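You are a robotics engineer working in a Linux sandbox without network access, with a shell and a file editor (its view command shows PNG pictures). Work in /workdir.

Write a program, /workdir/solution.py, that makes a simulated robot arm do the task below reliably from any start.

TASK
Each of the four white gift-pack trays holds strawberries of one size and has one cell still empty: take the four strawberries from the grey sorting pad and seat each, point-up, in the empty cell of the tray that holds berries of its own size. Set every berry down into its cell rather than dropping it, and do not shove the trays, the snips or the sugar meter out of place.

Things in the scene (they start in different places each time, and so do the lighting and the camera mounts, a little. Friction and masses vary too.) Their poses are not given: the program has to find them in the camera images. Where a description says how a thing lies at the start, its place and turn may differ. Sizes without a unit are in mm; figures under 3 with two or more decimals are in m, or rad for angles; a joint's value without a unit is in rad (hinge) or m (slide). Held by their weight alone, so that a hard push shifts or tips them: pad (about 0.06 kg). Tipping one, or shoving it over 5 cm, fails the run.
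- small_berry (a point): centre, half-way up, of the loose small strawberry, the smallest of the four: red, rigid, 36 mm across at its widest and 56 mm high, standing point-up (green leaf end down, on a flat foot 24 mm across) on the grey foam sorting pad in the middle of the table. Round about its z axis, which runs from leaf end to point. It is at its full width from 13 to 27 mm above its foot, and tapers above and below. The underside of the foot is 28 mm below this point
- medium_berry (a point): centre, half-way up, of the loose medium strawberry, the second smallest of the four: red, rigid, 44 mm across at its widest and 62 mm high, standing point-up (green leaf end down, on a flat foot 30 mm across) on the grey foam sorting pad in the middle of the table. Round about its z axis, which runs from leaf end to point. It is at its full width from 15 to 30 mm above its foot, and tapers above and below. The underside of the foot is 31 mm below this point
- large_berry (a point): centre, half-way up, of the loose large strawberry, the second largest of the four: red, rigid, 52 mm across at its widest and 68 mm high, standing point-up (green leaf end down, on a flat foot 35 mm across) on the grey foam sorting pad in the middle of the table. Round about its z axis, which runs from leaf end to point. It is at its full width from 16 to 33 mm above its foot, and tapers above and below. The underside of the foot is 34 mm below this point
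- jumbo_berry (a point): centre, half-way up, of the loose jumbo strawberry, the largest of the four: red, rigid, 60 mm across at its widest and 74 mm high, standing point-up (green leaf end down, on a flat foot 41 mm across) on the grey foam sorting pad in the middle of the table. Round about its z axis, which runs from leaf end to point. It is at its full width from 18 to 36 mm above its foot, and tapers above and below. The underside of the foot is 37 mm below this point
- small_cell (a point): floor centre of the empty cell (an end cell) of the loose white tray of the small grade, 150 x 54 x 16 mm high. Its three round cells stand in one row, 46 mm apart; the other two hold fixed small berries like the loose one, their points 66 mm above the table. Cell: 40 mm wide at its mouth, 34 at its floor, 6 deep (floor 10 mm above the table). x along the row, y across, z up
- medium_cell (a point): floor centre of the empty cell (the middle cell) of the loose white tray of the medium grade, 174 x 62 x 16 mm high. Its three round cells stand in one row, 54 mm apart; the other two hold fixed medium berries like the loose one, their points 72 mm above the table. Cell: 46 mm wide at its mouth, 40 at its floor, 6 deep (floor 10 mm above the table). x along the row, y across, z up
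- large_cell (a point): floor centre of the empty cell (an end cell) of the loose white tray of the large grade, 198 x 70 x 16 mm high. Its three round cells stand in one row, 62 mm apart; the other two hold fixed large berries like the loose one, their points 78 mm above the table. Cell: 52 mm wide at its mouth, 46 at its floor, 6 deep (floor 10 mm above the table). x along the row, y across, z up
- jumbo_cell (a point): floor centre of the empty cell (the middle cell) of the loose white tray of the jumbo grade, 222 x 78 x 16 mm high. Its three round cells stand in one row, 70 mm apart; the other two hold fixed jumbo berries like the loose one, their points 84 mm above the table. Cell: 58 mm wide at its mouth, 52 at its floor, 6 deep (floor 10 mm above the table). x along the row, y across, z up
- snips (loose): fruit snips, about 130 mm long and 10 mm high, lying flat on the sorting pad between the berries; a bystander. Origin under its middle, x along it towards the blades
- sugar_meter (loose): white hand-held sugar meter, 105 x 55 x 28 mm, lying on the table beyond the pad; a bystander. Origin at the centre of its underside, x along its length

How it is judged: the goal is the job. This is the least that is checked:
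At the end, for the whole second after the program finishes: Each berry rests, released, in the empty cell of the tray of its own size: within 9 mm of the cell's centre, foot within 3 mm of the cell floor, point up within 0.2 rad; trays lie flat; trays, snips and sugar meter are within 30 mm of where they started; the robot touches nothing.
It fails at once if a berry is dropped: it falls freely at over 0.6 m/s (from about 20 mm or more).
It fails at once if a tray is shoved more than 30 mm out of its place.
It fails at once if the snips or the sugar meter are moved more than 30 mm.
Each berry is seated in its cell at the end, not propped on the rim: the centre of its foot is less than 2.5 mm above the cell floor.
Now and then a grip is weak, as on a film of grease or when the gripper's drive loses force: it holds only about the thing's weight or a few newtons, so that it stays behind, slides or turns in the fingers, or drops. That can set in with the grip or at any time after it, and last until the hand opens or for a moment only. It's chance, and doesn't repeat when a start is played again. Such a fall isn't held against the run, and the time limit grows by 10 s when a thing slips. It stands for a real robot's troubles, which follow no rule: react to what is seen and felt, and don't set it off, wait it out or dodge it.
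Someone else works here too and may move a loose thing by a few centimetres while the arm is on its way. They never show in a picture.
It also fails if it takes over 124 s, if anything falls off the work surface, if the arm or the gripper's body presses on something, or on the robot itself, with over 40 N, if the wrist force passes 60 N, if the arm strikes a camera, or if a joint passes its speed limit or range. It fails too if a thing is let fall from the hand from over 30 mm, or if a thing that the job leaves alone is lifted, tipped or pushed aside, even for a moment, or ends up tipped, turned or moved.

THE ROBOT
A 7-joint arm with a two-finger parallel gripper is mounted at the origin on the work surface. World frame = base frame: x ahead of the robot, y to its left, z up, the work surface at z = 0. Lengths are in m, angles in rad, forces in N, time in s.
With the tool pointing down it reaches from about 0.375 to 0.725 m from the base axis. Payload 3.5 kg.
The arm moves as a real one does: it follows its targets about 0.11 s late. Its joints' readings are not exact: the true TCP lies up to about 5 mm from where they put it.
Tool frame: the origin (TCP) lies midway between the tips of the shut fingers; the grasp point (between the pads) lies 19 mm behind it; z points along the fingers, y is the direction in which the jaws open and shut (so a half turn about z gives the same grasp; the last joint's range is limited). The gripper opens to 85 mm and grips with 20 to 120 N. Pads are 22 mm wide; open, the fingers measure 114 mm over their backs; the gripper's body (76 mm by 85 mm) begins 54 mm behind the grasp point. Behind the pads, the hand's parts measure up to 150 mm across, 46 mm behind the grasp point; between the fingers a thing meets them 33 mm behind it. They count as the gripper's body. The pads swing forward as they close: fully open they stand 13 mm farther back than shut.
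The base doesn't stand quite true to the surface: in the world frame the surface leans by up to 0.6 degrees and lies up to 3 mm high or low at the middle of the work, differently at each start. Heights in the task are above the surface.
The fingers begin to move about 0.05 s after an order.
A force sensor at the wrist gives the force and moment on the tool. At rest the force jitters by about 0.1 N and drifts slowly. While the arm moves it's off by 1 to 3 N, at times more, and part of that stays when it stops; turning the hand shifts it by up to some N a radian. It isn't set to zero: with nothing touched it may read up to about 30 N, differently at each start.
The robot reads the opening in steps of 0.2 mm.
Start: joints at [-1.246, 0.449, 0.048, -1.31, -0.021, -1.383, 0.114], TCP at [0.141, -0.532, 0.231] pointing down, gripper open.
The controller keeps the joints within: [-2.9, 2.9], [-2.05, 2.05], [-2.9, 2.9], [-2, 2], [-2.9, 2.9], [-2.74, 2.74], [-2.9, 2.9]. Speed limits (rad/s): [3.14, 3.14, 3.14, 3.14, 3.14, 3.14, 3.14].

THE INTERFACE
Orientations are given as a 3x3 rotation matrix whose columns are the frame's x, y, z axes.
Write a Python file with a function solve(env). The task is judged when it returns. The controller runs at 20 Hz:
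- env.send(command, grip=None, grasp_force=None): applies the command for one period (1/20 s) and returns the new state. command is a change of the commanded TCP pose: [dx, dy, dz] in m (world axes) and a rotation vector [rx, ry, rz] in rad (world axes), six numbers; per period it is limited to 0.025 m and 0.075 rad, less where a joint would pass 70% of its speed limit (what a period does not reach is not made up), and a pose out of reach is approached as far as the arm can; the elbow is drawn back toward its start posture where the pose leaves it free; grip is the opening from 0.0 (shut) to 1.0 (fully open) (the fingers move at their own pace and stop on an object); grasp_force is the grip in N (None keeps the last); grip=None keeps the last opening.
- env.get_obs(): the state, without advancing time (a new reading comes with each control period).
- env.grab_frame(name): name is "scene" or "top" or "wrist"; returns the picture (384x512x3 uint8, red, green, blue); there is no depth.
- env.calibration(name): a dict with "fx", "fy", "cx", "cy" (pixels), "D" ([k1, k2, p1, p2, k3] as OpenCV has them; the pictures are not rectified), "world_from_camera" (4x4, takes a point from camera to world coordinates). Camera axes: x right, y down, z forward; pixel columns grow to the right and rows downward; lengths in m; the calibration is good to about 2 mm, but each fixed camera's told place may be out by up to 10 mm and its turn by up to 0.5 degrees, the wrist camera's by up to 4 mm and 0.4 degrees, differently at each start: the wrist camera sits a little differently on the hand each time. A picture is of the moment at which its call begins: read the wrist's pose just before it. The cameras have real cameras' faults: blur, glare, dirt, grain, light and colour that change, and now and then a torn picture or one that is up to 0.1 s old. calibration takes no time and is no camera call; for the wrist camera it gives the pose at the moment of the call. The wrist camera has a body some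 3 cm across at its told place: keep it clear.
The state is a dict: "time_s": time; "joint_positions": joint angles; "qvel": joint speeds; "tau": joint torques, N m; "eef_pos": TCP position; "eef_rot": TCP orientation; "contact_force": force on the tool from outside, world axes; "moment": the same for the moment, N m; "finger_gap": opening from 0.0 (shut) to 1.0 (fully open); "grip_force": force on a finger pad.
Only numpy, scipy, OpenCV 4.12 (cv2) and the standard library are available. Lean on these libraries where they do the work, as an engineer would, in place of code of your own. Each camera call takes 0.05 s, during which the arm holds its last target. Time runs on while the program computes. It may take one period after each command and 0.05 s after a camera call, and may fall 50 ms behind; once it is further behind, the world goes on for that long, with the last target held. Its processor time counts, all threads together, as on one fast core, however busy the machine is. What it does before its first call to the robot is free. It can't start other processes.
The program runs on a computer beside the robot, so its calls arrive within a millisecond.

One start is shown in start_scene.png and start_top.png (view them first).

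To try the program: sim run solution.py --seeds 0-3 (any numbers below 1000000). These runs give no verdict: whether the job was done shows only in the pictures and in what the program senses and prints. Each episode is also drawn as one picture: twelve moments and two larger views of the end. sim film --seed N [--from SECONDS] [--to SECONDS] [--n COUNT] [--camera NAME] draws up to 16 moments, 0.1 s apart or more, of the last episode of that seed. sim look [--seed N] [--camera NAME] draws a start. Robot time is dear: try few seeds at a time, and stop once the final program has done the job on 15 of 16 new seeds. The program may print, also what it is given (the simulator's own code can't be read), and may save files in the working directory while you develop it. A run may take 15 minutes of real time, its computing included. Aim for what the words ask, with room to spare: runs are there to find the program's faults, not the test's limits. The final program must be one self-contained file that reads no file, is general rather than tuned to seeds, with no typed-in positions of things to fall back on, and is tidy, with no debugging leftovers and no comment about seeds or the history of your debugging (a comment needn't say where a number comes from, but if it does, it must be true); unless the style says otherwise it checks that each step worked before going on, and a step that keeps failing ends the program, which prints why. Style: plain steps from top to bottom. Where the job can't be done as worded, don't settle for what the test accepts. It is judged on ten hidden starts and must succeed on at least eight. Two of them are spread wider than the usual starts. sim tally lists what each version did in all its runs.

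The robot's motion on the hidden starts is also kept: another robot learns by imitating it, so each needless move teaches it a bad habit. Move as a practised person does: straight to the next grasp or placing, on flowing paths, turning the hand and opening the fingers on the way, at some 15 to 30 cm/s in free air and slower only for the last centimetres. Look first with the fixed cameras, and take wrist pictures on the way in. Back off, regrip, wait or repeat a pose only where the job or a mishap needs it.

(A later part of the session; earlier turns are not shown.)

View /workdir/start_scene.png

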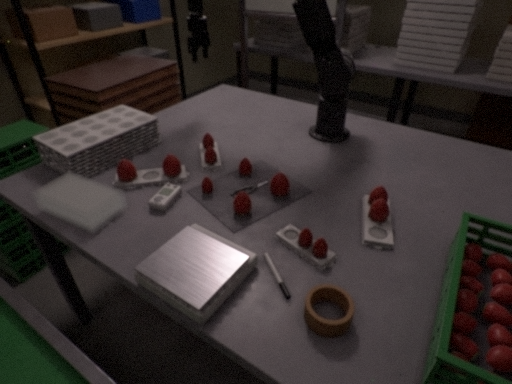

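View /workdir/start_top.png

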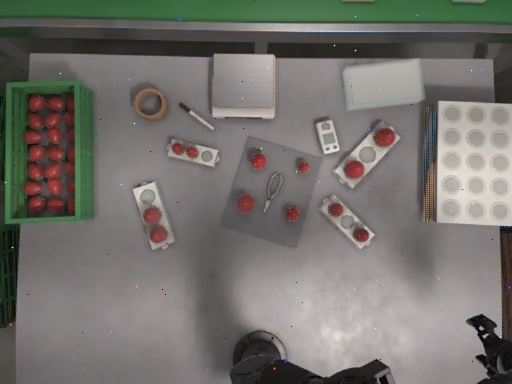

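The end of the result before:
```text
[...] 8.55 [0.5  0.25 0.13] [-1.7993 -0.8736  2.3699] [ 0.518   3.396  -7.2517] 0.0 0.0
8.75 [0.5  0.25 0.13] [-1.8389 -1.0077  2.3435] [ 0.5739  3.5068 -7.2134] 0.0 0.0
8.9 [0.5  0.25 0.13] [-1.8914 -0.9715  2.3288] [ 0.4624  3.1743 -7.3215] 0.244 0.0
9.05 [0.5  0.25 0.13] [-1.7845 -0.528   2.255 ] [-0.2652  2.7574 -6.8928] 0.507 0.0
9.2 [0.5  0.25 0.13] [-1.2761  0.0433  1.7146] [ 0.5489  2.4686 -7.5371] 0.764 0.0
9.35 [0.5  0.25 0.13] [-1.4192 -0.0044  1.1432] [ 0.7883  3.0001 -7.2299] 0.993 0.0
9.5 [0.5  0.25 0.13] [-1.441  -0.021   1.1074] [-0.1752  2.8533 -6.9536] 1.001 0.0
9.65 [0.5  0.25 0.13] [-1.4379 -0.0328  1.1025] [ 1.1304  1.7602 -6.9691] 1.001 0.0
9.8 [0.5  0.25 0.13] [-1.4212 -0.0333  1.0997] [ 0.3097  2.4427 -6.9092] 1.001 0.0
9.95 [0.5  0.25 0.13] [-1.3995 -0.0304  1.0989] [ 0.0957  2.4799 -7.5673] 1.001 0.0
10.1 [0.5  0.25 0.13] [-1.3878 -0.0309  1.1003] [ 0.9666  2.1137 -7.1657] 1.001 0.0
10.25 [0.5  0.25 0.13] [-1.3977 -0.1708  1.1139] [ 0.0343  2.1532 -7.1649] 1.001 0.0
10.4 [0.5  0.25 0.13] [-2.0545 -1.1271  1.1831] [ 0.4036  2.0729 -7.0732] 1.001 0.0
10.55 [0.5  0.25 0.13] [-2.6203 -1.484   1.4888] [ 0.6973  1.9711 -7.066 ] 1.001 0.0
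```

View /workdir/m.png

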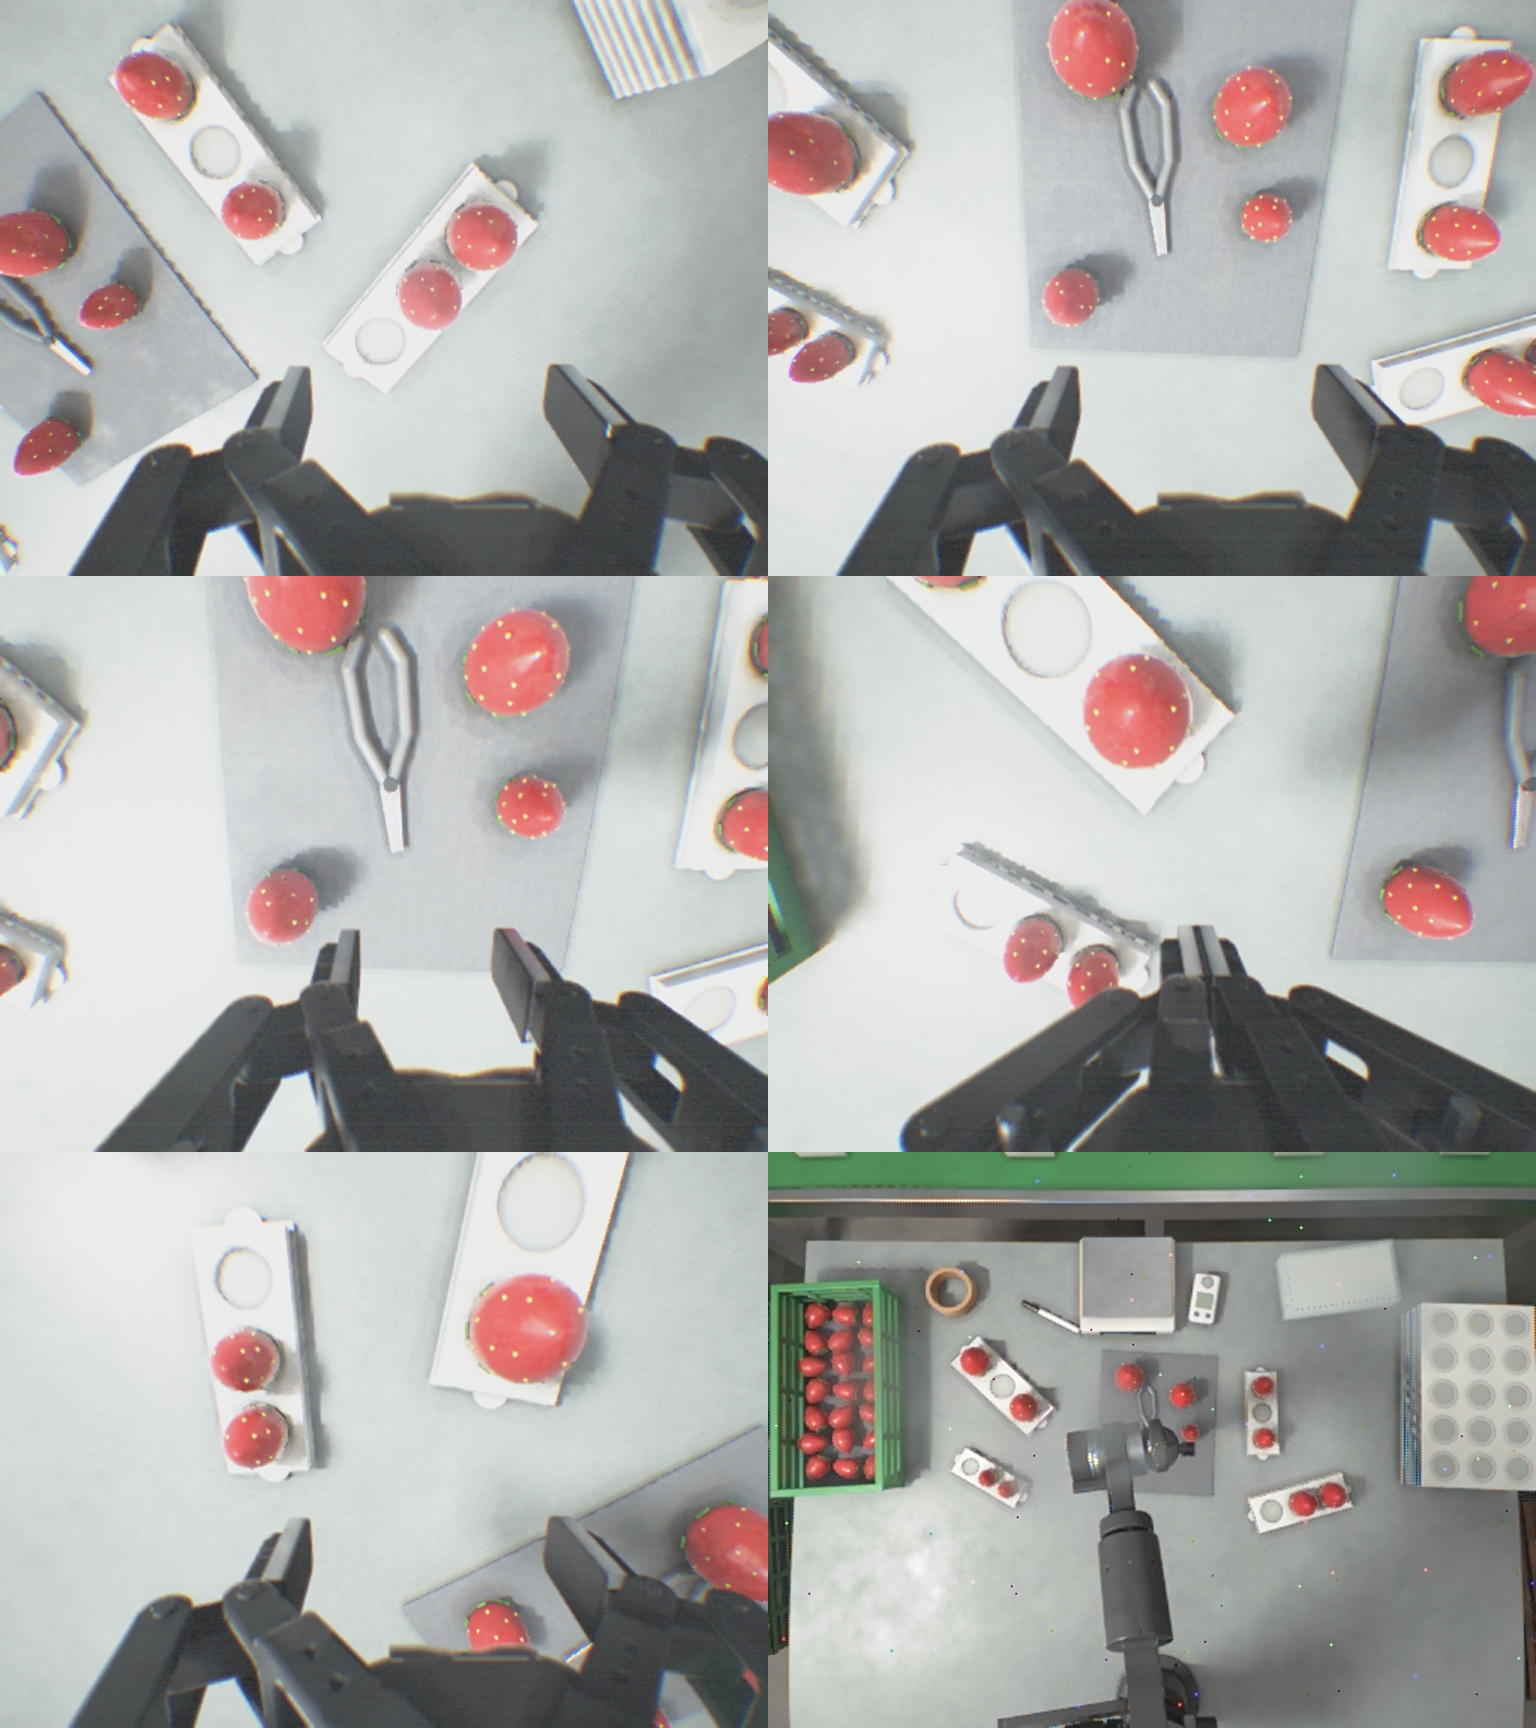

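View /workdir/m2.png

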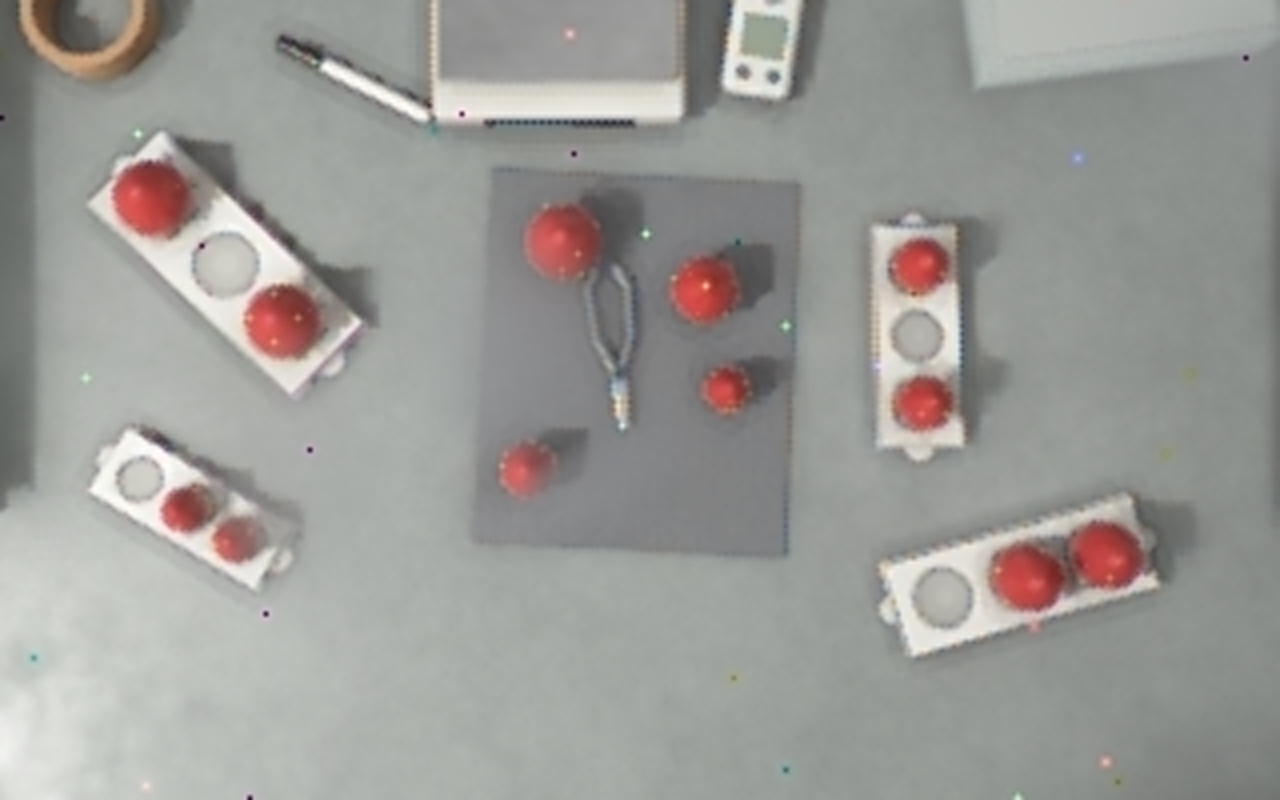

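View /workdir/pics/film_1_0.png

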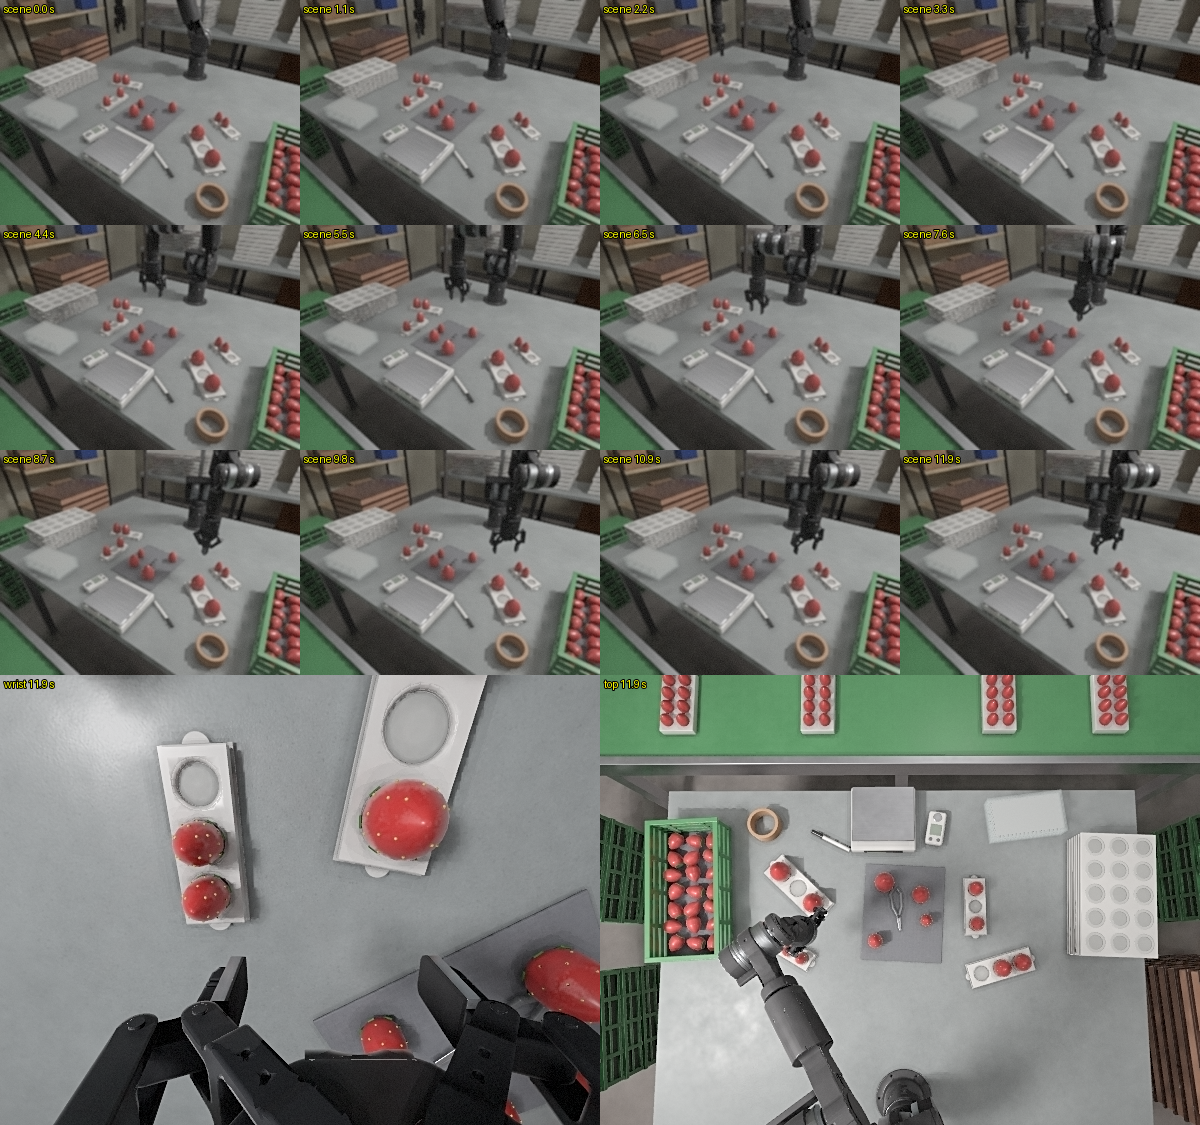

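```bash
cd /workdir; mkdir -p L; time (for s in $(seq 0 47); do f=$(sim look --seed $s --camera top | awk '{print $2}'); mv $f L/top_$s.png; done; for s in $(seq 0 11); do f=$(sim look --seed $s --camera wrist | awk '{print $2}'); mv $f L/wrist_$s.png; done)
python3 -c "
import cv2,numpy as np
I=[cv2.imread(f'L/wrist_{i}.png') for i in range(12)]
cv2.imwrite('m.png',np.vstack([np.hstack(I[i:i+3]) for i in range(0,12,3)]))
I=[cv2.imread(f'L/top_{i}.png')[50:300,50:460] for i in range(6,34)]
cv2.imwrite('m2.png',np.vstack([np.hstack(I[i:i+4]) for i in range(0,28,4)]))"
```

View /workdir/m.png

View /workdir/m2.png

```text

real	4m43.947s
user	0m2.289s
sys	0m0.543s
```

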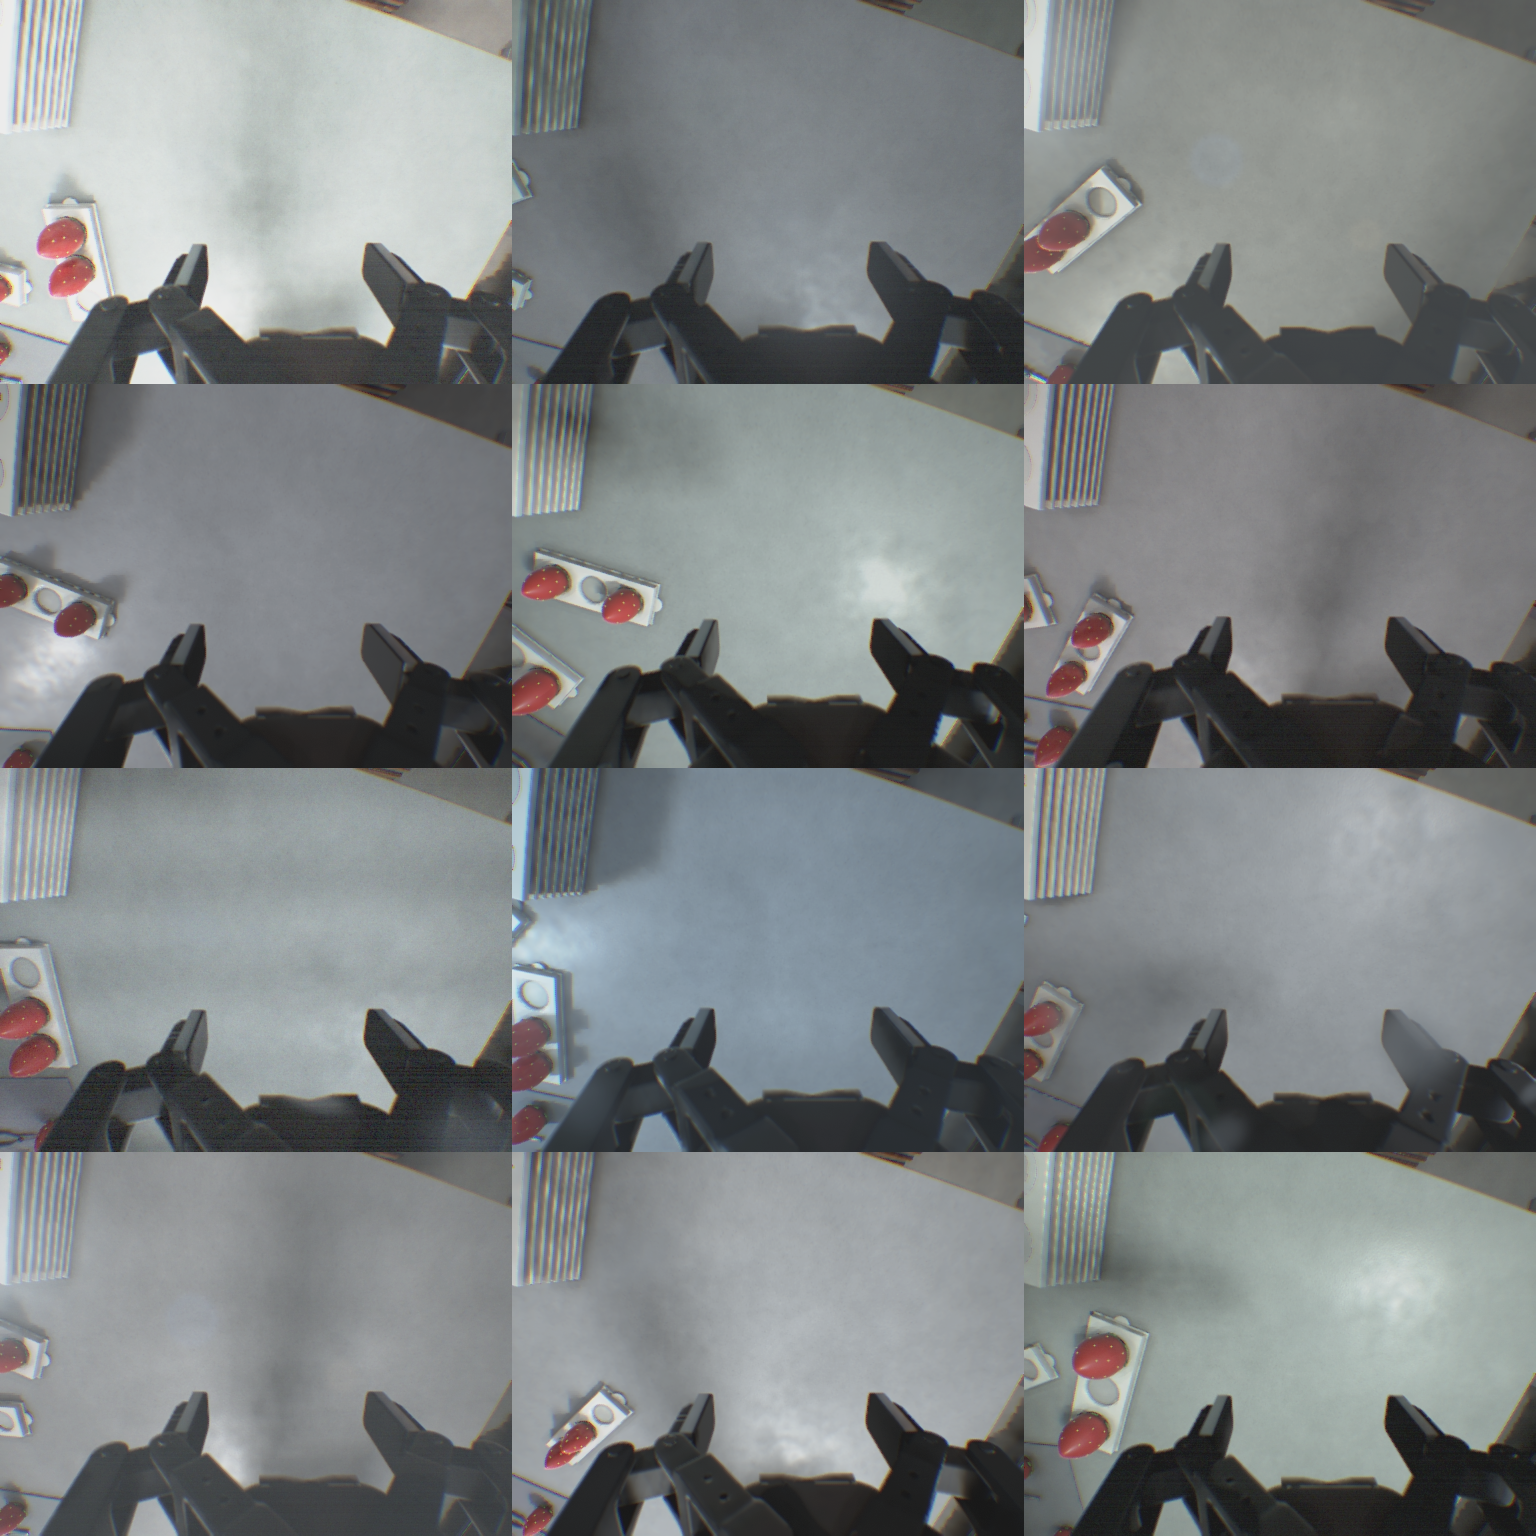

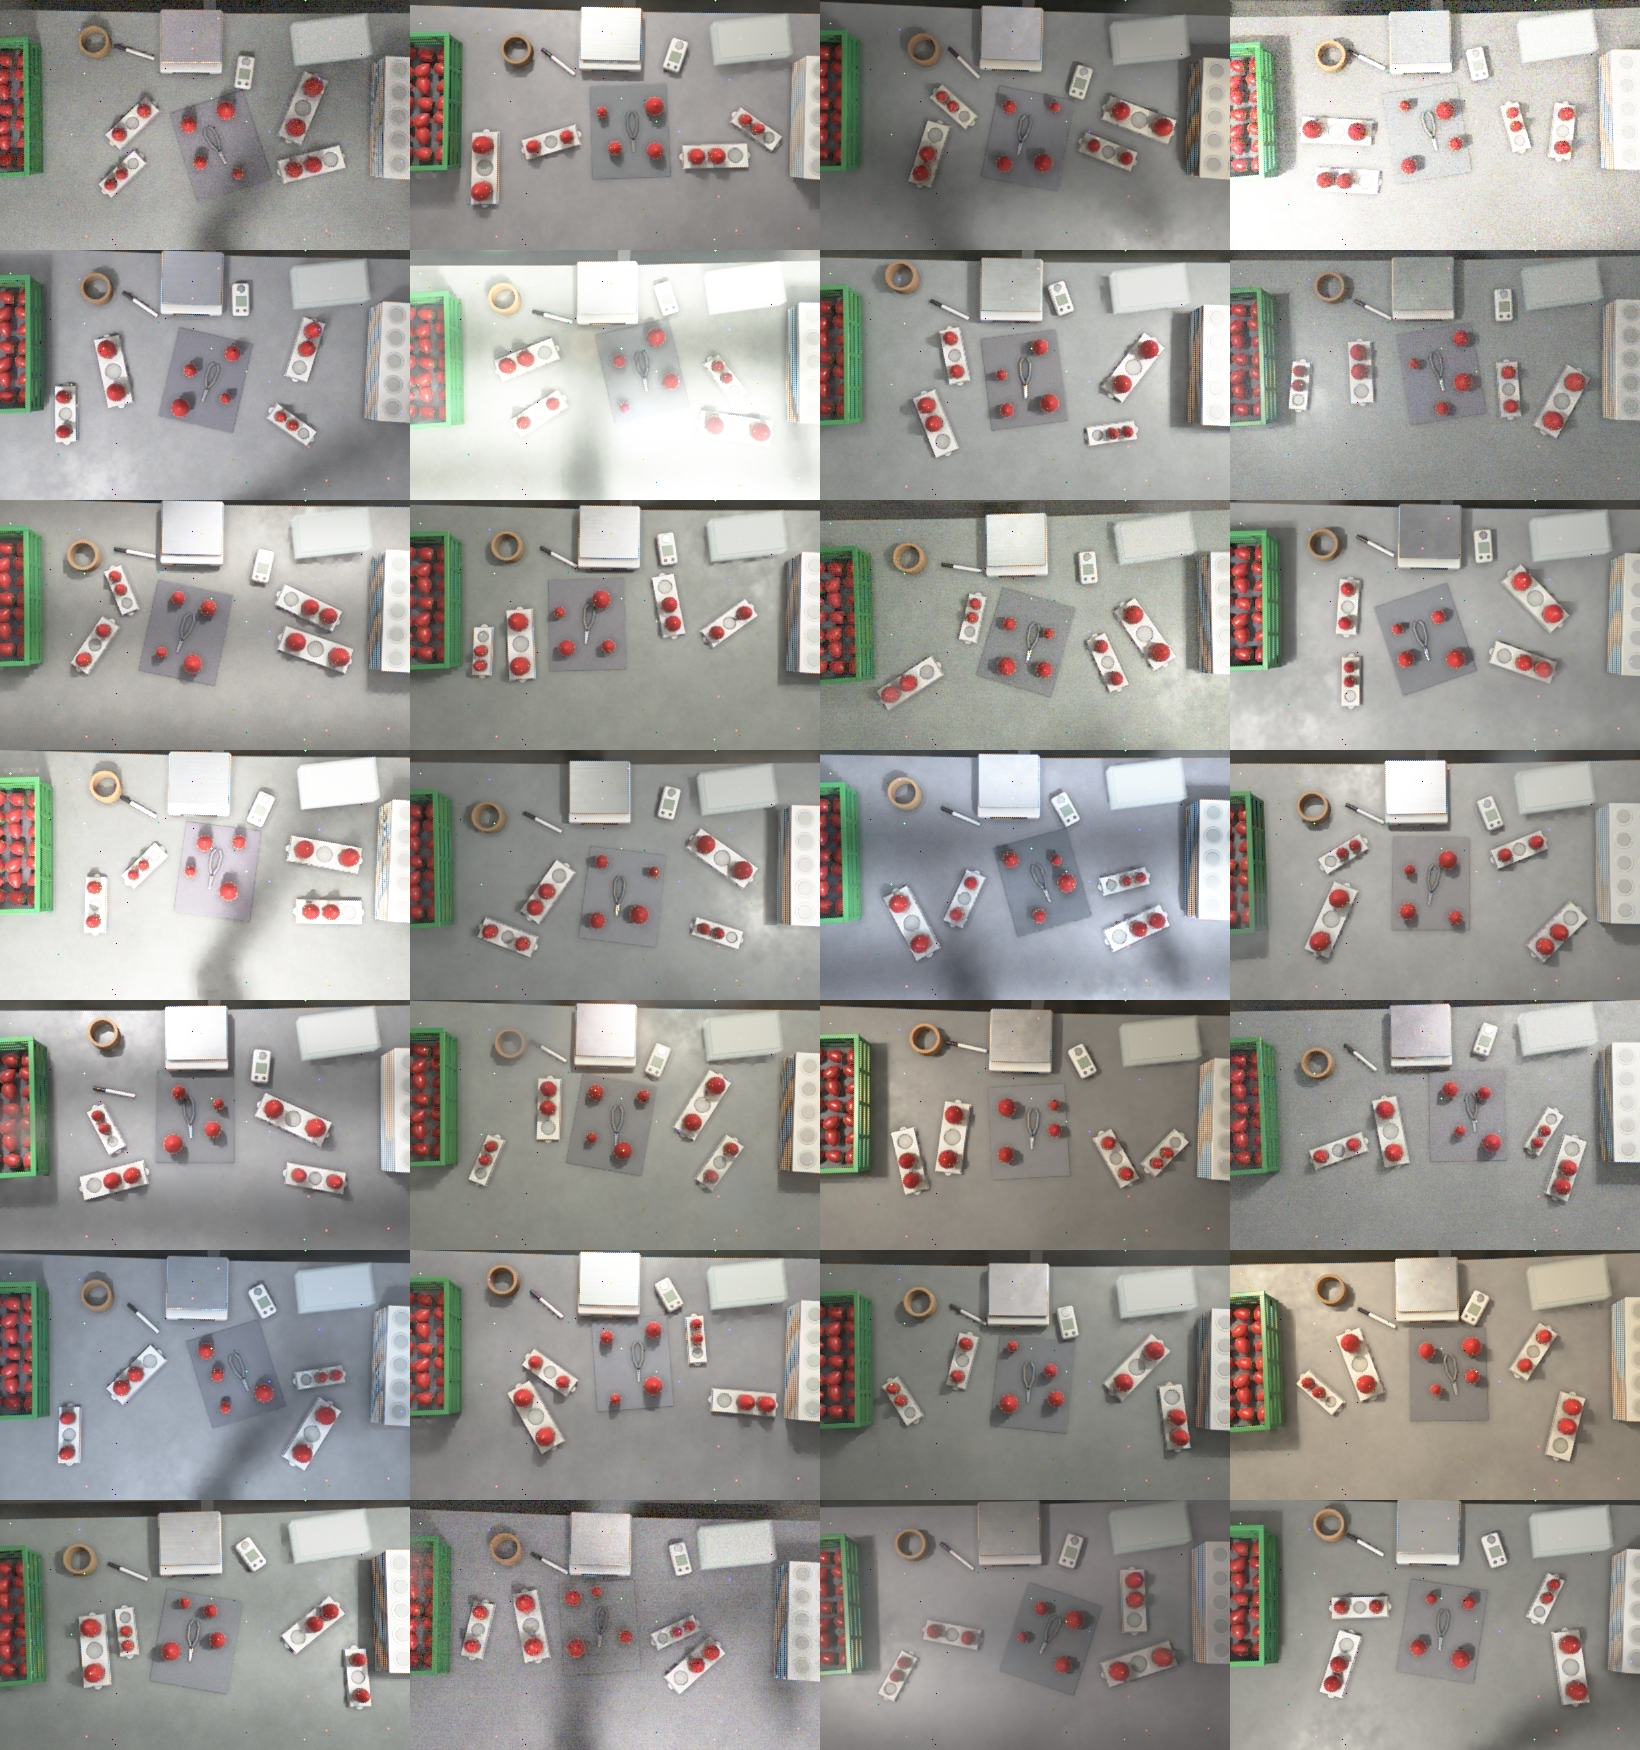

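```bash
cd /workdir; python3 -c "
import cv2,numpy as np,pickle,glob
log,tr=pickle.load(open(glob.glob('d/probe*')[0],'rb'))
W=[l[3] for l in log if l[0]=='wrist']
def z(im,u,v):
    c=im[v-40:v+40,u-50:u+50].astype(np.float32)
    rg=np.clip((c[...,0]-c[...,1])*1.5+40,0,255)
    rn=np.clip((c[...,0]-c[...,1])/(c[...,0]+c[...,1]+10)*400+40,0,255)
    o=np.hstack([c[...,::-1],np.dstack([rg]*3),np.dstack([rn]*3)]).astype(np.uint8)
    return cv2.resize(o,None,fx=5,fy=5,interpolation=cv2.INTER_NEAREST)
cv2.imwrite('m.png',np.vstack([z(W[4],440,216),z(W[5],350,118),z(W[5],165,165),z(W[0],65,255)]))
"
```

View /workdir/m.png

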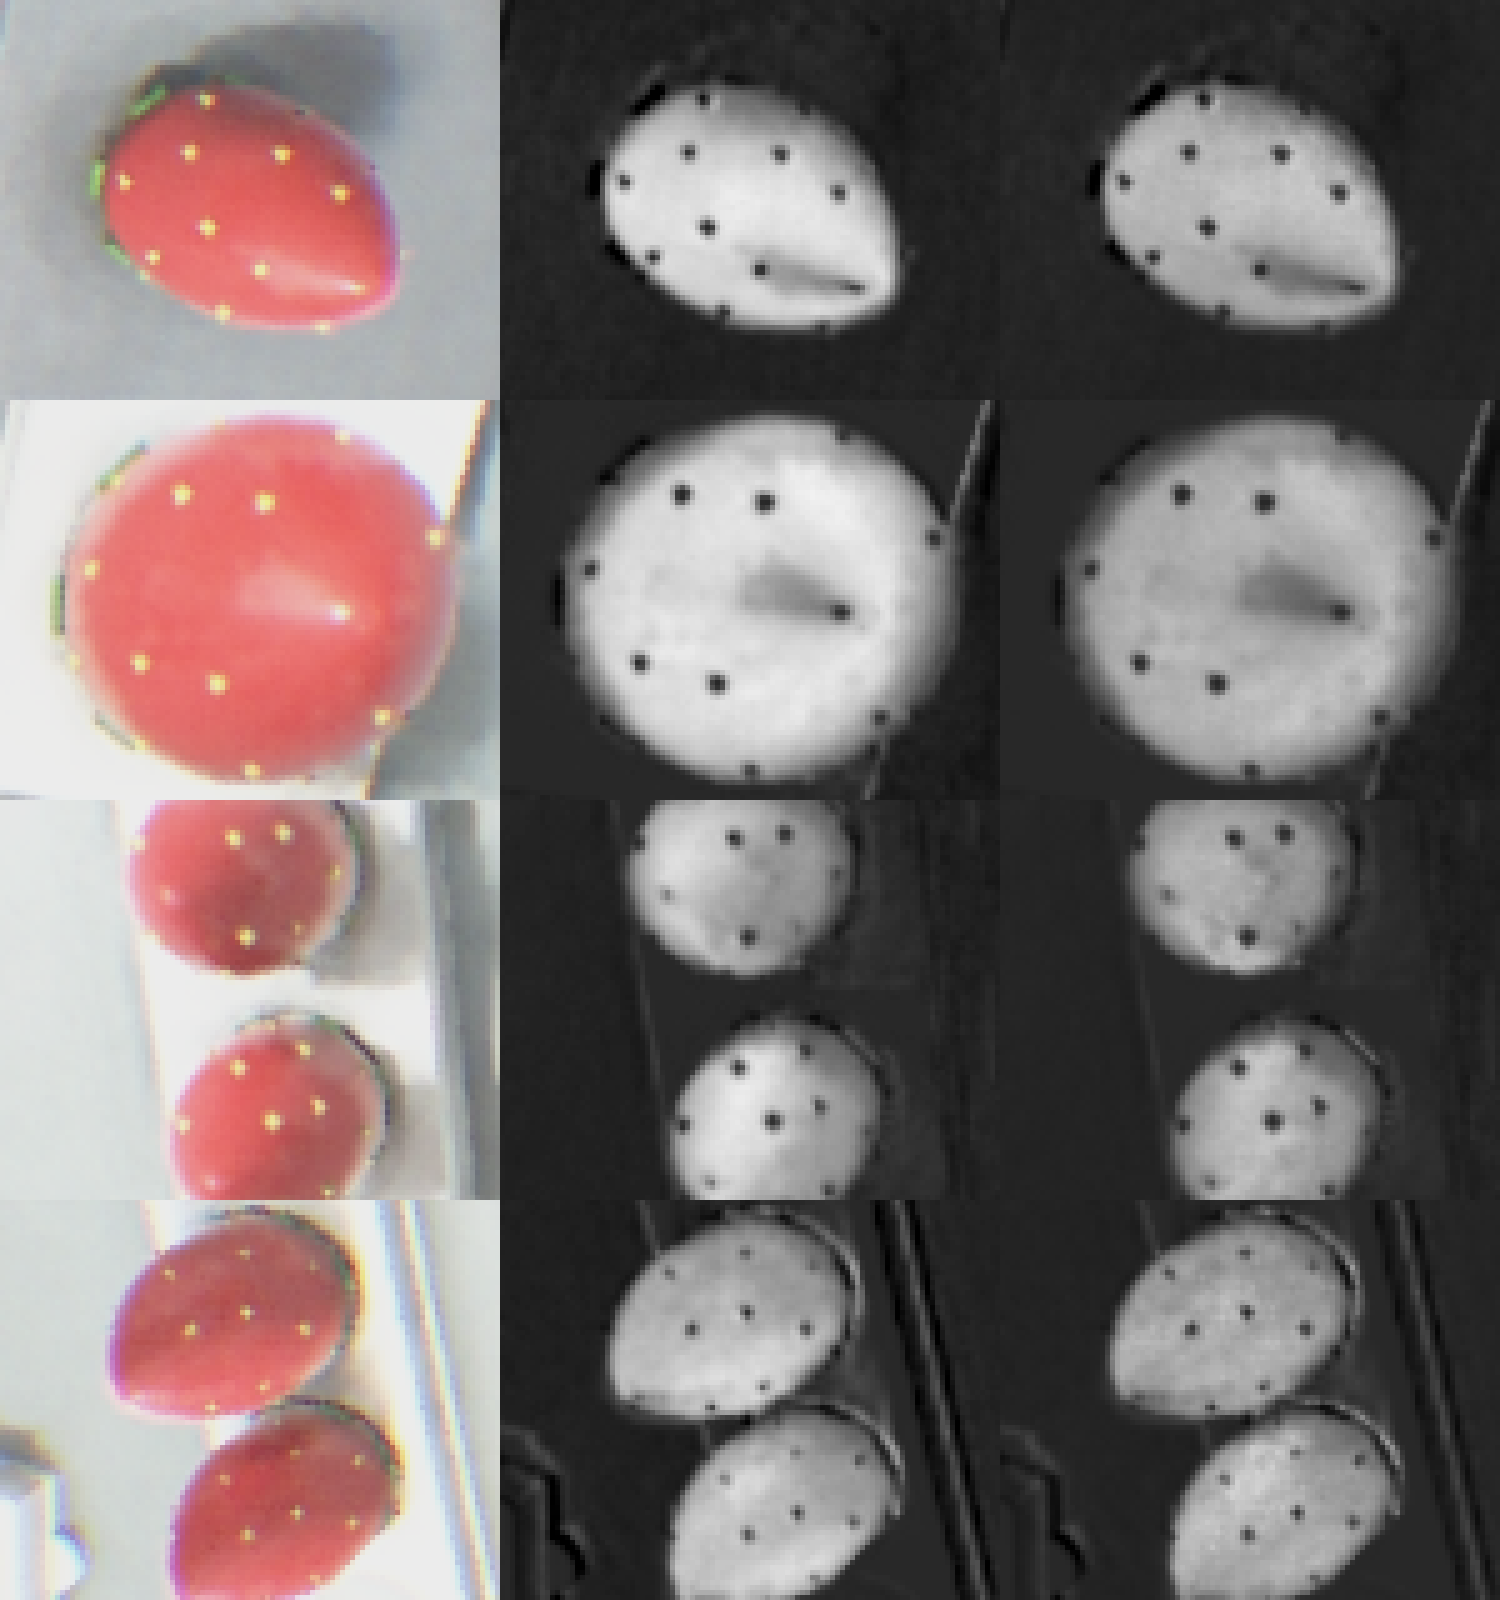

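```bash
cd /workdir; cat > v.py <<'E'
import itertools
import cv2
import numpy as np
from scipy.spatial.transform import Rotation

NAMES = ["small", "medium", "large", "jumbo"]
WIDTH = np.array([0.036, 0.044, 0.052, 0.060])
HEIGHT = np.array([0.056, 0.062, 0.068, 0.074])
PITCH = np.array([0.046, 0.054, 0.062, 0.070])
MOUTH = np.array([0.040, 0.046, 0.052, 0.058])
TRAY_WIDTH = np.array([0.054, 0.062, 0.070, 0.078])
END_CELL = [True, False, True, False]
CELL_FLOOR, CELL_DEPTH = 0.010, 0.006
UP = np.array([0.0, 0.0, 1.0])

def unit(v):
    return v / np.linalg.norm(v, axis=-1, keepdims=True)

def ring(n):
    a = np.arange(n) * 2 * np.pi / n
    return np.c_[np.cos(a), np.sin(a), np.zeros(n)]

def sample(image, uv):
    uv = uv.astype(np.float32)
    return cv2.remap(image, uv[..., 0], uv[..., 1], cv2.INTER_LINEAR, borderMode=cv2.BORDER_REPLICATE)

class View:
    def __init__(self, image, cal):
        self.K = np.array([[cal["fx"], 0, cal["cx"]], [0, cal["fy"], cal["cy"]], [0, 0, 1]])
        self.D = np.array(cal["D"], float)
        T = np.array(cal["world_from_camera"])
        self.R, self.eye = T[:3, :3], T[:3, 3]
        self.rgb = rgb = cv2.GaussianBlur(image.astype(np.float32), (0, 0), 0.7)
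        self.grey = rgb.mean(axis=2)
        red = rgb[..., 0] + rgb[..., 2] - 2 * rgb[..., 1]
        self.red = red - np.median(red[::8, ::8])
    def project(self, points):
        c = (points - self.eye) @ self.R
        xy = c[..., :2] / np.maximum(c[..., 2:], 0.01)
        r2 = np.minimum((xy ** 2).sum(-1, keepdims=True), 2.0)
        return xy * (1 + self.D[0] * r2 + self.D[1] * r2 ** 2 + self.D[4] * r2 ** 3) * np.diag(self.K)[:2] + self.K[:2, 2]
    def on_plane(self, uv, z):
        xy = cv2.undistortPoints(np.array(uv, float).reshape(-1, 1, 2), self.K, self.D)[:, 0]
        ray = np.c_[xy, np.ones(len(xy))] @ self.R.T
        return self.eye + ray * ((z - self.eye[2]) / ray[:, 2:])

def red_discs(view, zoom, reach):
    red = cv2.morphologyEx(view.red, cv2.MORPH_CLOSE, np.ones((3, 3)))
    level = cv2.dilate(cv2.blur(red, (3, 3)), np.ones((reach, reach)))
    excess = cv2.resize(red - np.maximum(0.4 * level, 22), None, fx=zoom, fy=zoom)
    mask = (excess > 0).astype(np.uint8)
    contours, _ = cv2.findContours(mask, cv2.RETR_EXTERNAL, cv2.CHAIN_APPROX_SIMPLE)
    cv2.drawContours(mask, contours, -1, 1, -1)
    depth = cv2.distanceTransform(mask, cv2.DIST_L2, 5) / zoom
    smooth = cv2.GaussianBlur(depth, (0, 0), zoom)
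    v, u = np.nonzero((smooth == cv2.dilate(smooth, np.ones((5, 5)))) & (depth > 3.5))
    discs = []
    for k in np.argsort(-depth[v, u]):
        uv = (np.array([u[k], v[k]]) + 0.5) / zoom - 0.5
        if all(np.linalg.norm(uv - c) > 1.1 * r for c, r in discs):
            discs.append((uv, depth[v[k], u[k]]))
    return discs

def berries_seen(view, zoom=3, reach=9):
    found = []
    for uv, r in red_discs(view, zoom, reach):
        p = view.on_plane(uv, 0.035)[0]
        found.append((p, 2 * r * ((p - view.eye) @ view.R[:, 2]) / view.K[0, 0]))
    return found

def rim_score(view, centre, g):
    best=-9
    r = MOUTH[g]/2
    dirs = ring(32)
    sh = np.array([[x,y,0] for x in np.arange(-3,4)*.002 for y in np.arange(-3,4)*.002])
    c = centre+sh[:,None]
    inner = sample(view.grey, view.project(c+dirs*(r-0.002)))
    outer = sample(view.grey, view.project(c+dirs*(r+0.004)))
    return np.percentile(outer-inner,30,axis=1).max()

def survey(view):
    found = [(p, w) for p, w in berries_seen(view) if 0.2 < p[0] and np.hypot(*p[:2]) < 0.86 and 0.024 < w < 0.075]
    around = lambda p,w: sample(view.red, view.project(p + ring(24)[None] * np.array([.05,.065,.08])[:,None,None]))
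    found = [(p,w) for p,w in found if np.mean(np.abs(around(p,w))>40)<0.4]
    P = np.array([p for p, _ in found]); W = np.array([w for _, w in found])
    options=[]
    for g in range(4):
        span = PITCH[g] * (1 if END_CELL[g] else 2)
        o=[]
        for i,j in itertools.permutations(range(len(P)),2):
            miss=np.linalg.norm(P[i]-P[j])-span
            if abs(miss)>.010: continue
            cell = 2*P[j]-P[i] if END_CELL[g] else (P[i]+P[j])/2
            cell[2]=.016
            o.append(((miss/.002)**2+((W[[i,j]]-WIDTH[g])**2).sum()/.003**2,rim_score(view,cell,g),i,j,cell))
        options.append(sorted(o,key=lambda t:(round(t[0],3),-t[1])))
    return P,W,options
E
cat > t1.py <<'E'
import pickle,glob,time
from v import *
np.set_printoptions(precision=1,suppress=True,linewidth=200)
log,tr=pickle.load(open(glob.glob('d/probe*')[0],'rb'))
cal=log[0][2]
for s in range(48):
    im=cv2.imread(f'L/top_{s}.png')[...,::-1]
    t=time.time();P,W,op=survey(View(im,cal))
    print(s,len(P),np.sort(W)*1000,'|',' | '.join(' '.join(f'{o[0]:.1f}/{o[1]:.0f}' for o in (oo[:3] if g%2==0 else oo[:3:2])) for g,oo in enumerate(op)),round(time.time()-t,2))
E
python3 t1.py
```

```text
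0 12 [31.  32.  35.  36.7 39.7 40.9 47.6 48.4 49.8 54.3 55.3 58.1] | 2.0/30 2.0/1 | 3.3/28 | 2.7/25 2.7/6 | 5.0/25 0.1
1 12 [27.5 29.9 31.5 36.4 37.6 38.4 43.2 46.3 47.8 52.5 54.  54.1] | 6.8/19 6.8/-1 | 10.2/17 25.7/2 | 10.6/12 10.6/-3 | 10.6/14 146.8/-3 0.07
2 12 [26.6 29.6 29.7 35.6 37.1 38.  45.3 45.4 45.5 53.1 53.5 55.1] | 8.9/29 8.9/5 | 14.3/24 32.2/7 | 12.2/19 12.2/0 | 9.1/18 45.5/1 0.07
3 12 [27.3 29.3 29.6 36.  36.8 40.2 46.  46.2 47.2 51.  53.  55.1] | 14.0/18 14.0/1 | 7.5/20 42.5/-2 | 6.6/26 6.6/2 | 11.8/17 138.6/0 0.06
4 12 [31.1 32.4 33.7 38.  39.5 40.4 46.3 46.5 48.3 53.2 54.1 55.9] | 4.7/24 4.7/1 | 5.5/22 | 8.7/17 8.7/3 | 6.0/14 0.04
5 13 [29.5 30.6 32.1 36.8 38.2 38.7 41.  42.7 45.9 48.1 53.6 54.7 55.8] | 6.6/12 6.6/1 | 7.3/15 30.5/-5 | 13.9/7 13.9/3 94.2/-1 | 7.2/13 58.2/-1 0.06
6 12 [29.9 30.8 33.3 39.  39.6 39.7 45.8 48.3 49.9 54.6 56.9 58. ] | 5.0/21 5.0/0 | 4.9/23 | 2.7/23 2.7/1 | 4.0/17 37.5/1 0.05
7 12 [29.1 29.8 32.3 38.  38.2 38.9 46.8 47.1 47.6 54.  56.8 58.2] | 6.0/25 6.0/1 | 6.7/24 | 5.5/26 5.5/-1 | 1.8/23 23.9/-1 0.05
8 12 [29.9 30.9 32.1 37.6 37.6 39.6 45.5 47.9 48.1 53.4 53.5 54.9] | 4.6/21 4.6/7 | 7.0/11 | 4.2/21 4.2/1 | 10.8/14 63.1/-1 0.05
9 13 [27.3 28.3 30.3 33.5 38.4 39.2 41.2 42.5 43.6 46.5 52.3 52.5 55.5] | 12.4/7 12.4/1 | 4.6/7 20.9/-7 | 11.3/1 11.3/-0 | 13.3/1 0.05
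10 12 [29.3 29.5 30.3 36.9 38.3 38.6 46.  46.  46.6 54.7 54.9 55. ] | 8.8/17 8.8/2 | 11.2/19 | 8.3/17 8.3/1 | 5.8/17 80.3/-1 0.05
11 13 [26.2 27.5 30.3 31.9 37.1 38.7 39.7 45.6 45.9 47.  49.8 53.4 57.6] | 5.7/4 5.7/1 | 7.1/0 | 9.3/9 9.3/-1 | 13.1/-0 34.6/-2 0.05
12 12 [30.3 30.3 33.2 38.6 39.1 39.6 46.6 47.8 48.5 54.3 56.5 57. ] | 9.0/22 9.0/1 | 5.9/22 25.5/-2 | 3.6/26 3.6/-0 | 3.3/16 55.6/2 0.06
13 12 [27.3 31.6 32.  38.8 39.1 39.6 44.8 46.2 46.3 52.9 56.6 57.8] | 10.1/26 10.1/-1 | 9.6/19 13.2/-3 | 9.4/23 9.4/-1 | 4.8/17 27.1/-1 0.06
14 12 [30.1 31.  32.6 39.7 40.2 42.1 46.4 47.3 48.4 55.  56.5 59.2] | 4.3/27 4.3/-3 | 3.4/24 12.2/-3 | 4.6/23 4.6/1 | 3.7/21 39.7/-1 0.06
15 12 [32.5 33.9 35.5 38.1 38.1 40.  46.4 47.1 48.9 54.9 56.7 56.9] | 0.8/25 0.8/1 | 6.9/21 31.4/-1 | 6.8/23 6.8/-1 | 3.3/18 74.9/-1 0.07
16 12 [30.7 31.7 31.9 39.5 40.1 40.7 45.3 48.2 49.3 54.2 55.1 55.5] | 5.8/23 5.8/0 | 2.9/22 22.6/-2 | 4.6/19 4.6/0 | 5.3/22 49.5/-2 0.06
17 12 [30.4 30.8 31.5 37.5 38.3 38.6 46.3 47.  47.8 54.3 55.9 56.9] | 6.9/24 6.9/3 | 8.2/17 40.1/-2 | 4.8/24 4.8/-1 | 3.0/17 56.8/-1 0.06
18 18 [26.7 30.7 31.2 31.6 32.4 33.4 36.5 37.5 37.9 41.5 44.7 45.4 46.5 46.7 48.1 54.5 54.7 56.6] | 6.5/1 6.5/0 13.0/-0 | 2.4/-3 12.2/3 | 8.6/1 8.6/-2 14.7/-0 | 4.4/11 37.0/-1 0.08
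19 12 [30.3 33.2 34.5 39.4 39.6 40.3 45.8 47.2 48.2 54.5 55.  57.1] | 4.6/26 4.6/3 | 4.0/18 23.8/2 | 4.3/24 4.3/-1 | 3.8/20 46.0/0 0.06
20 12 [27.7 29.5 30.6 36.5 36.6 39.2 40.9 47.3 47.8 52.3 52.4 53. ] | 11.2/21 11.2/-0 | 8.8/23 | 5.2/13 5.2/-4 | 12.1/14 54.1/-2 0.06
21 12 [30.  31.2 33.  36.6 38.4 40.2 48.1 48.8 50.  53.9 54.8 56.8] | 5.8/27 5.8/-0 | 6.4/21 | 2.4/20 2.4/1 | 5.4/26 90.0/-1 0.06
22 12 [29.1 30.8 31.9 40.2 40.3 42.3 45.8 46.6 47.  55.2 56.1 56.7] | 5.0/16 5.0/-1 | 2.6/18 | 6.2/24 6.2/-1 | 3.7/24 36.9/-3 0.06
23 12 [29.8 31.4 31.7 35.1 35.7 35.9 46.  46.1 47.1 54.3 54.6 55.9] | 4.4/22 4.4/1 | 17.1/17 35.9/-2 | 6.8/19 6.8/-1 | 9.6/17 64.7/-3 0.06
24 12 [29.1 29.6 33.3 37.  37.8 38.1 45.5 46.8 47.  51.4 53.6 54. ] | 5.5/19 5.5/3 | 8.5/15 30.7/2 | 7.5/30 7.5/0 | 12.9/25 44.0/-1 0.06
25 12 [31.1 31.5 33.5 36.8 39.7 40.2 44.9 45.7 47.2 51.4 52.3 54.4] | 5.4/24 5.4/21 | 1.7/-1 9.6/21 | 7.4/24 7.4/3 | 17.0/13 79.5/2 0.07
26 12 [31.3 31.5 31.5 33.2 37.2 37.9 39.3 42.9 43.2 53.5 54.5 56.1] | 5.3/20 5.3/0 | 9.8/21 36.8/-0 | 18.5/15 18.5/1 | 7.1/19 0.06
27 12 [28.  29.3 31.4 36.5 38.6 39.2 47.9 48.4 48.8 53.2 54.  54.4] | 9.7/23 9.7/-1 | 11.3/21 37.6/7 | 3.5/19 3.5/2 | 8.2/18 80.3/-2 0.06
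28 12 [28.5 30.9 32.2 35.3 37.2 39.9 48.  48.4 48.6 52.  52.6 58.6] | 11.4/16 11.4/-0 | 15.0/16 | 2.8/26 2.8/-1 | 8.3/24 37.1/-2 0.06
29 12 [30.6 31.4 33.6 37.  39.1 41.5 48.6 50.  50.2 55.  55.9 56.6] | 7.8/23 7.8/-6 | 3.5/25 | 0.8/25 0.8/-0 | 3.2/19 22.1/-2 0.06
30 12 [31.1 31.7 31.8 38.4 40.5 41.2 47.3 49.5 50.6 55.5 57.  57.2] | 5.0/27 5.0/1 | 2.3/24 33.2/3 | 4.3/23 4.3/-2 | 3.4/22 90.1/-0 0.06
31 12 [27.3 29.6 30.6 34.3 38.4 41.  43.4 44.1 46.1 52.8 53.2 55. ] | 14.0/12 14.0/1 | 4.6/16 23.1/1 | 15.9/16 15.9/-1 | 8.0/14 55.0/-1 0.06
32 16 [26.7 27.4 27.7 28.7 32.4 36.5 37.6 38.  38.9 42.  45.  47.9 48.5 50.1 53.3 56.9] | 18.4/25 18.4/-1 | 12.4/-1 21.5/18 | 3.2/13 3.2/-0 35.9/-1 | 6.0/12 53.1/-1 0.07
33 12 [31.7 31.7 31.8 36.7 36.7 38.4 46.9 48.2 49.6 56.  56.3 57.1] | 6.4/29 6.4/2 | 10.5/27 | 2.2/26 2.2/-0 | 4.1/23 23.3/-2 0.06
34 12 [29.6 30.8 32.  36.8 37.5 39.  45.9 46.6 48.9 53.5 55.1 55.5] | 6.0/24 6.0/10 | 9.8/18 | 7.4/22 7.4/-0 | 6.3/19 26.9/-2 0.06
35 12 [31.4 32.3 33.7 39.4 39.7 41.3 48.4 49.9 51.7 54.  55.3 58.6] | 2.9/22 2.9/3 | 4.8/19 35.8/2 | 0.6/26 0.6/0 | 2.7/17 52.4/-1 0.07
36 12 [31.7 31.7 33.5 38.  38.4 41.6 47.6 48.  51.8 53.2 58.5 58.7] | 4.1/21 4.1/0 | 4.2/23 32.0/-2 | 2.1/21 2.1/1 | 0.7/29 102.8/-2 0.07
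37 12 [31.8 32.9 33.4 39.8 41.4 41.5 49.9 50.1 50.3 53.  55.1 57. ] | 1.8/4 1.8/1 | 1.5/13 | 1.4/11 1.4/1 | 8.0/3 13.5/1 0.07
38 12 [28.6 29.9 32.1 38.9 38.9 40.8 44.4 44.9 46.2 54.6 56.2 56.4] | 9.5/27 9.5/1 | 4.2/24 45.9/-2 | 12.3/17 12.3/-2 | 5.0/19 26.1/-3 0.07
39 12 [28.7 29.5 32.1 36.7 37.2 38.3 43.8 47.3 47.6 55.  55.9 56.6] | 9.7/17 9.7/-0 | 15.8/22 25.1/-1 | 5.0/20 5.0/1 | 6.8/16 90.0/-1 0.06
40 13 [25.1 29.1 34.3 35.2 38.7 40.2 40.5 46.1 47.6 48.  55.1 55.2 56.4] | 2.0/25 2.0/2 | 4.6/19 | 6.6/22 6.6/-2 | 4.2/18 122.3/-1 0.07
41 12 [28.8 29.3 31.4 36.4 37.3 38.9 46.1 46.5 49.5 55.6 55.8 56.7] | 7.3/27 7.3/-0 | 7.8/23 | 4.1/25 4.1/0 | 3.6/24 153.9/0 0.06
42 12 [29.1 30.6 33.6 34.7 35.6 40.3 42.9 46.7 49.  54.6 55.7 56.4] | 3.9/23 3.9/-1 | 14.2/-0 15.2/19 | 10.6/17 10.6/0 | 6.1/21 35.8/-1 0.06
43 12 [32.5 33.7 34.9 38.4 38.8 40.1 47.9 48.7 48.9 56.4 56.4 59.3] | 0.8/26 0.8/2 | 5.0/22 19.9/1 | 2.9/26 2.9/3 | 1.8/19 61.1/-2 0.06
44 14 [24.3 24.6 29.1 31.7 33.4 37.6 38.3 39.7 46.2 47.5 48.4 52.8 54.9 56. ] | 4.2/24 4.2/-2 | 7.9/19 15.0/-1 | 6.9/19 6.9/3 | 5.4/14 50.2/2 0.07
45 12 [30.4 32.1 35.4 39.6 40.3 40.5 47.7 49.1 50.3 52.7 54.6 57.3] | 1.8/26 1.8/1 | 3.7/8 11.4/1 | 1.2/14 1.2/2 | 4.1/13 73.5/-1 0.05
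46 12 [28.5 30.8 32.1 33.  35.7 36.7 40.3 45.9 47.  51.6 52.1 54.8] | 5.0/10 5.0/2 | 13.8/22 19.9/-1 | 7.8/20 7.8/1 | 10.7/20 135.7/-0 0.06
47 12 [29.3 29.3 31.  38.  39.4 40.3 46.  47.1 47.4 54.8 54.9 58. ] | 9.7/19 9.7/1 | 3.9/17 14.7/1 | 7.3/23 7.3/-0 | 3.4/17 51.6/-2 0.05
```

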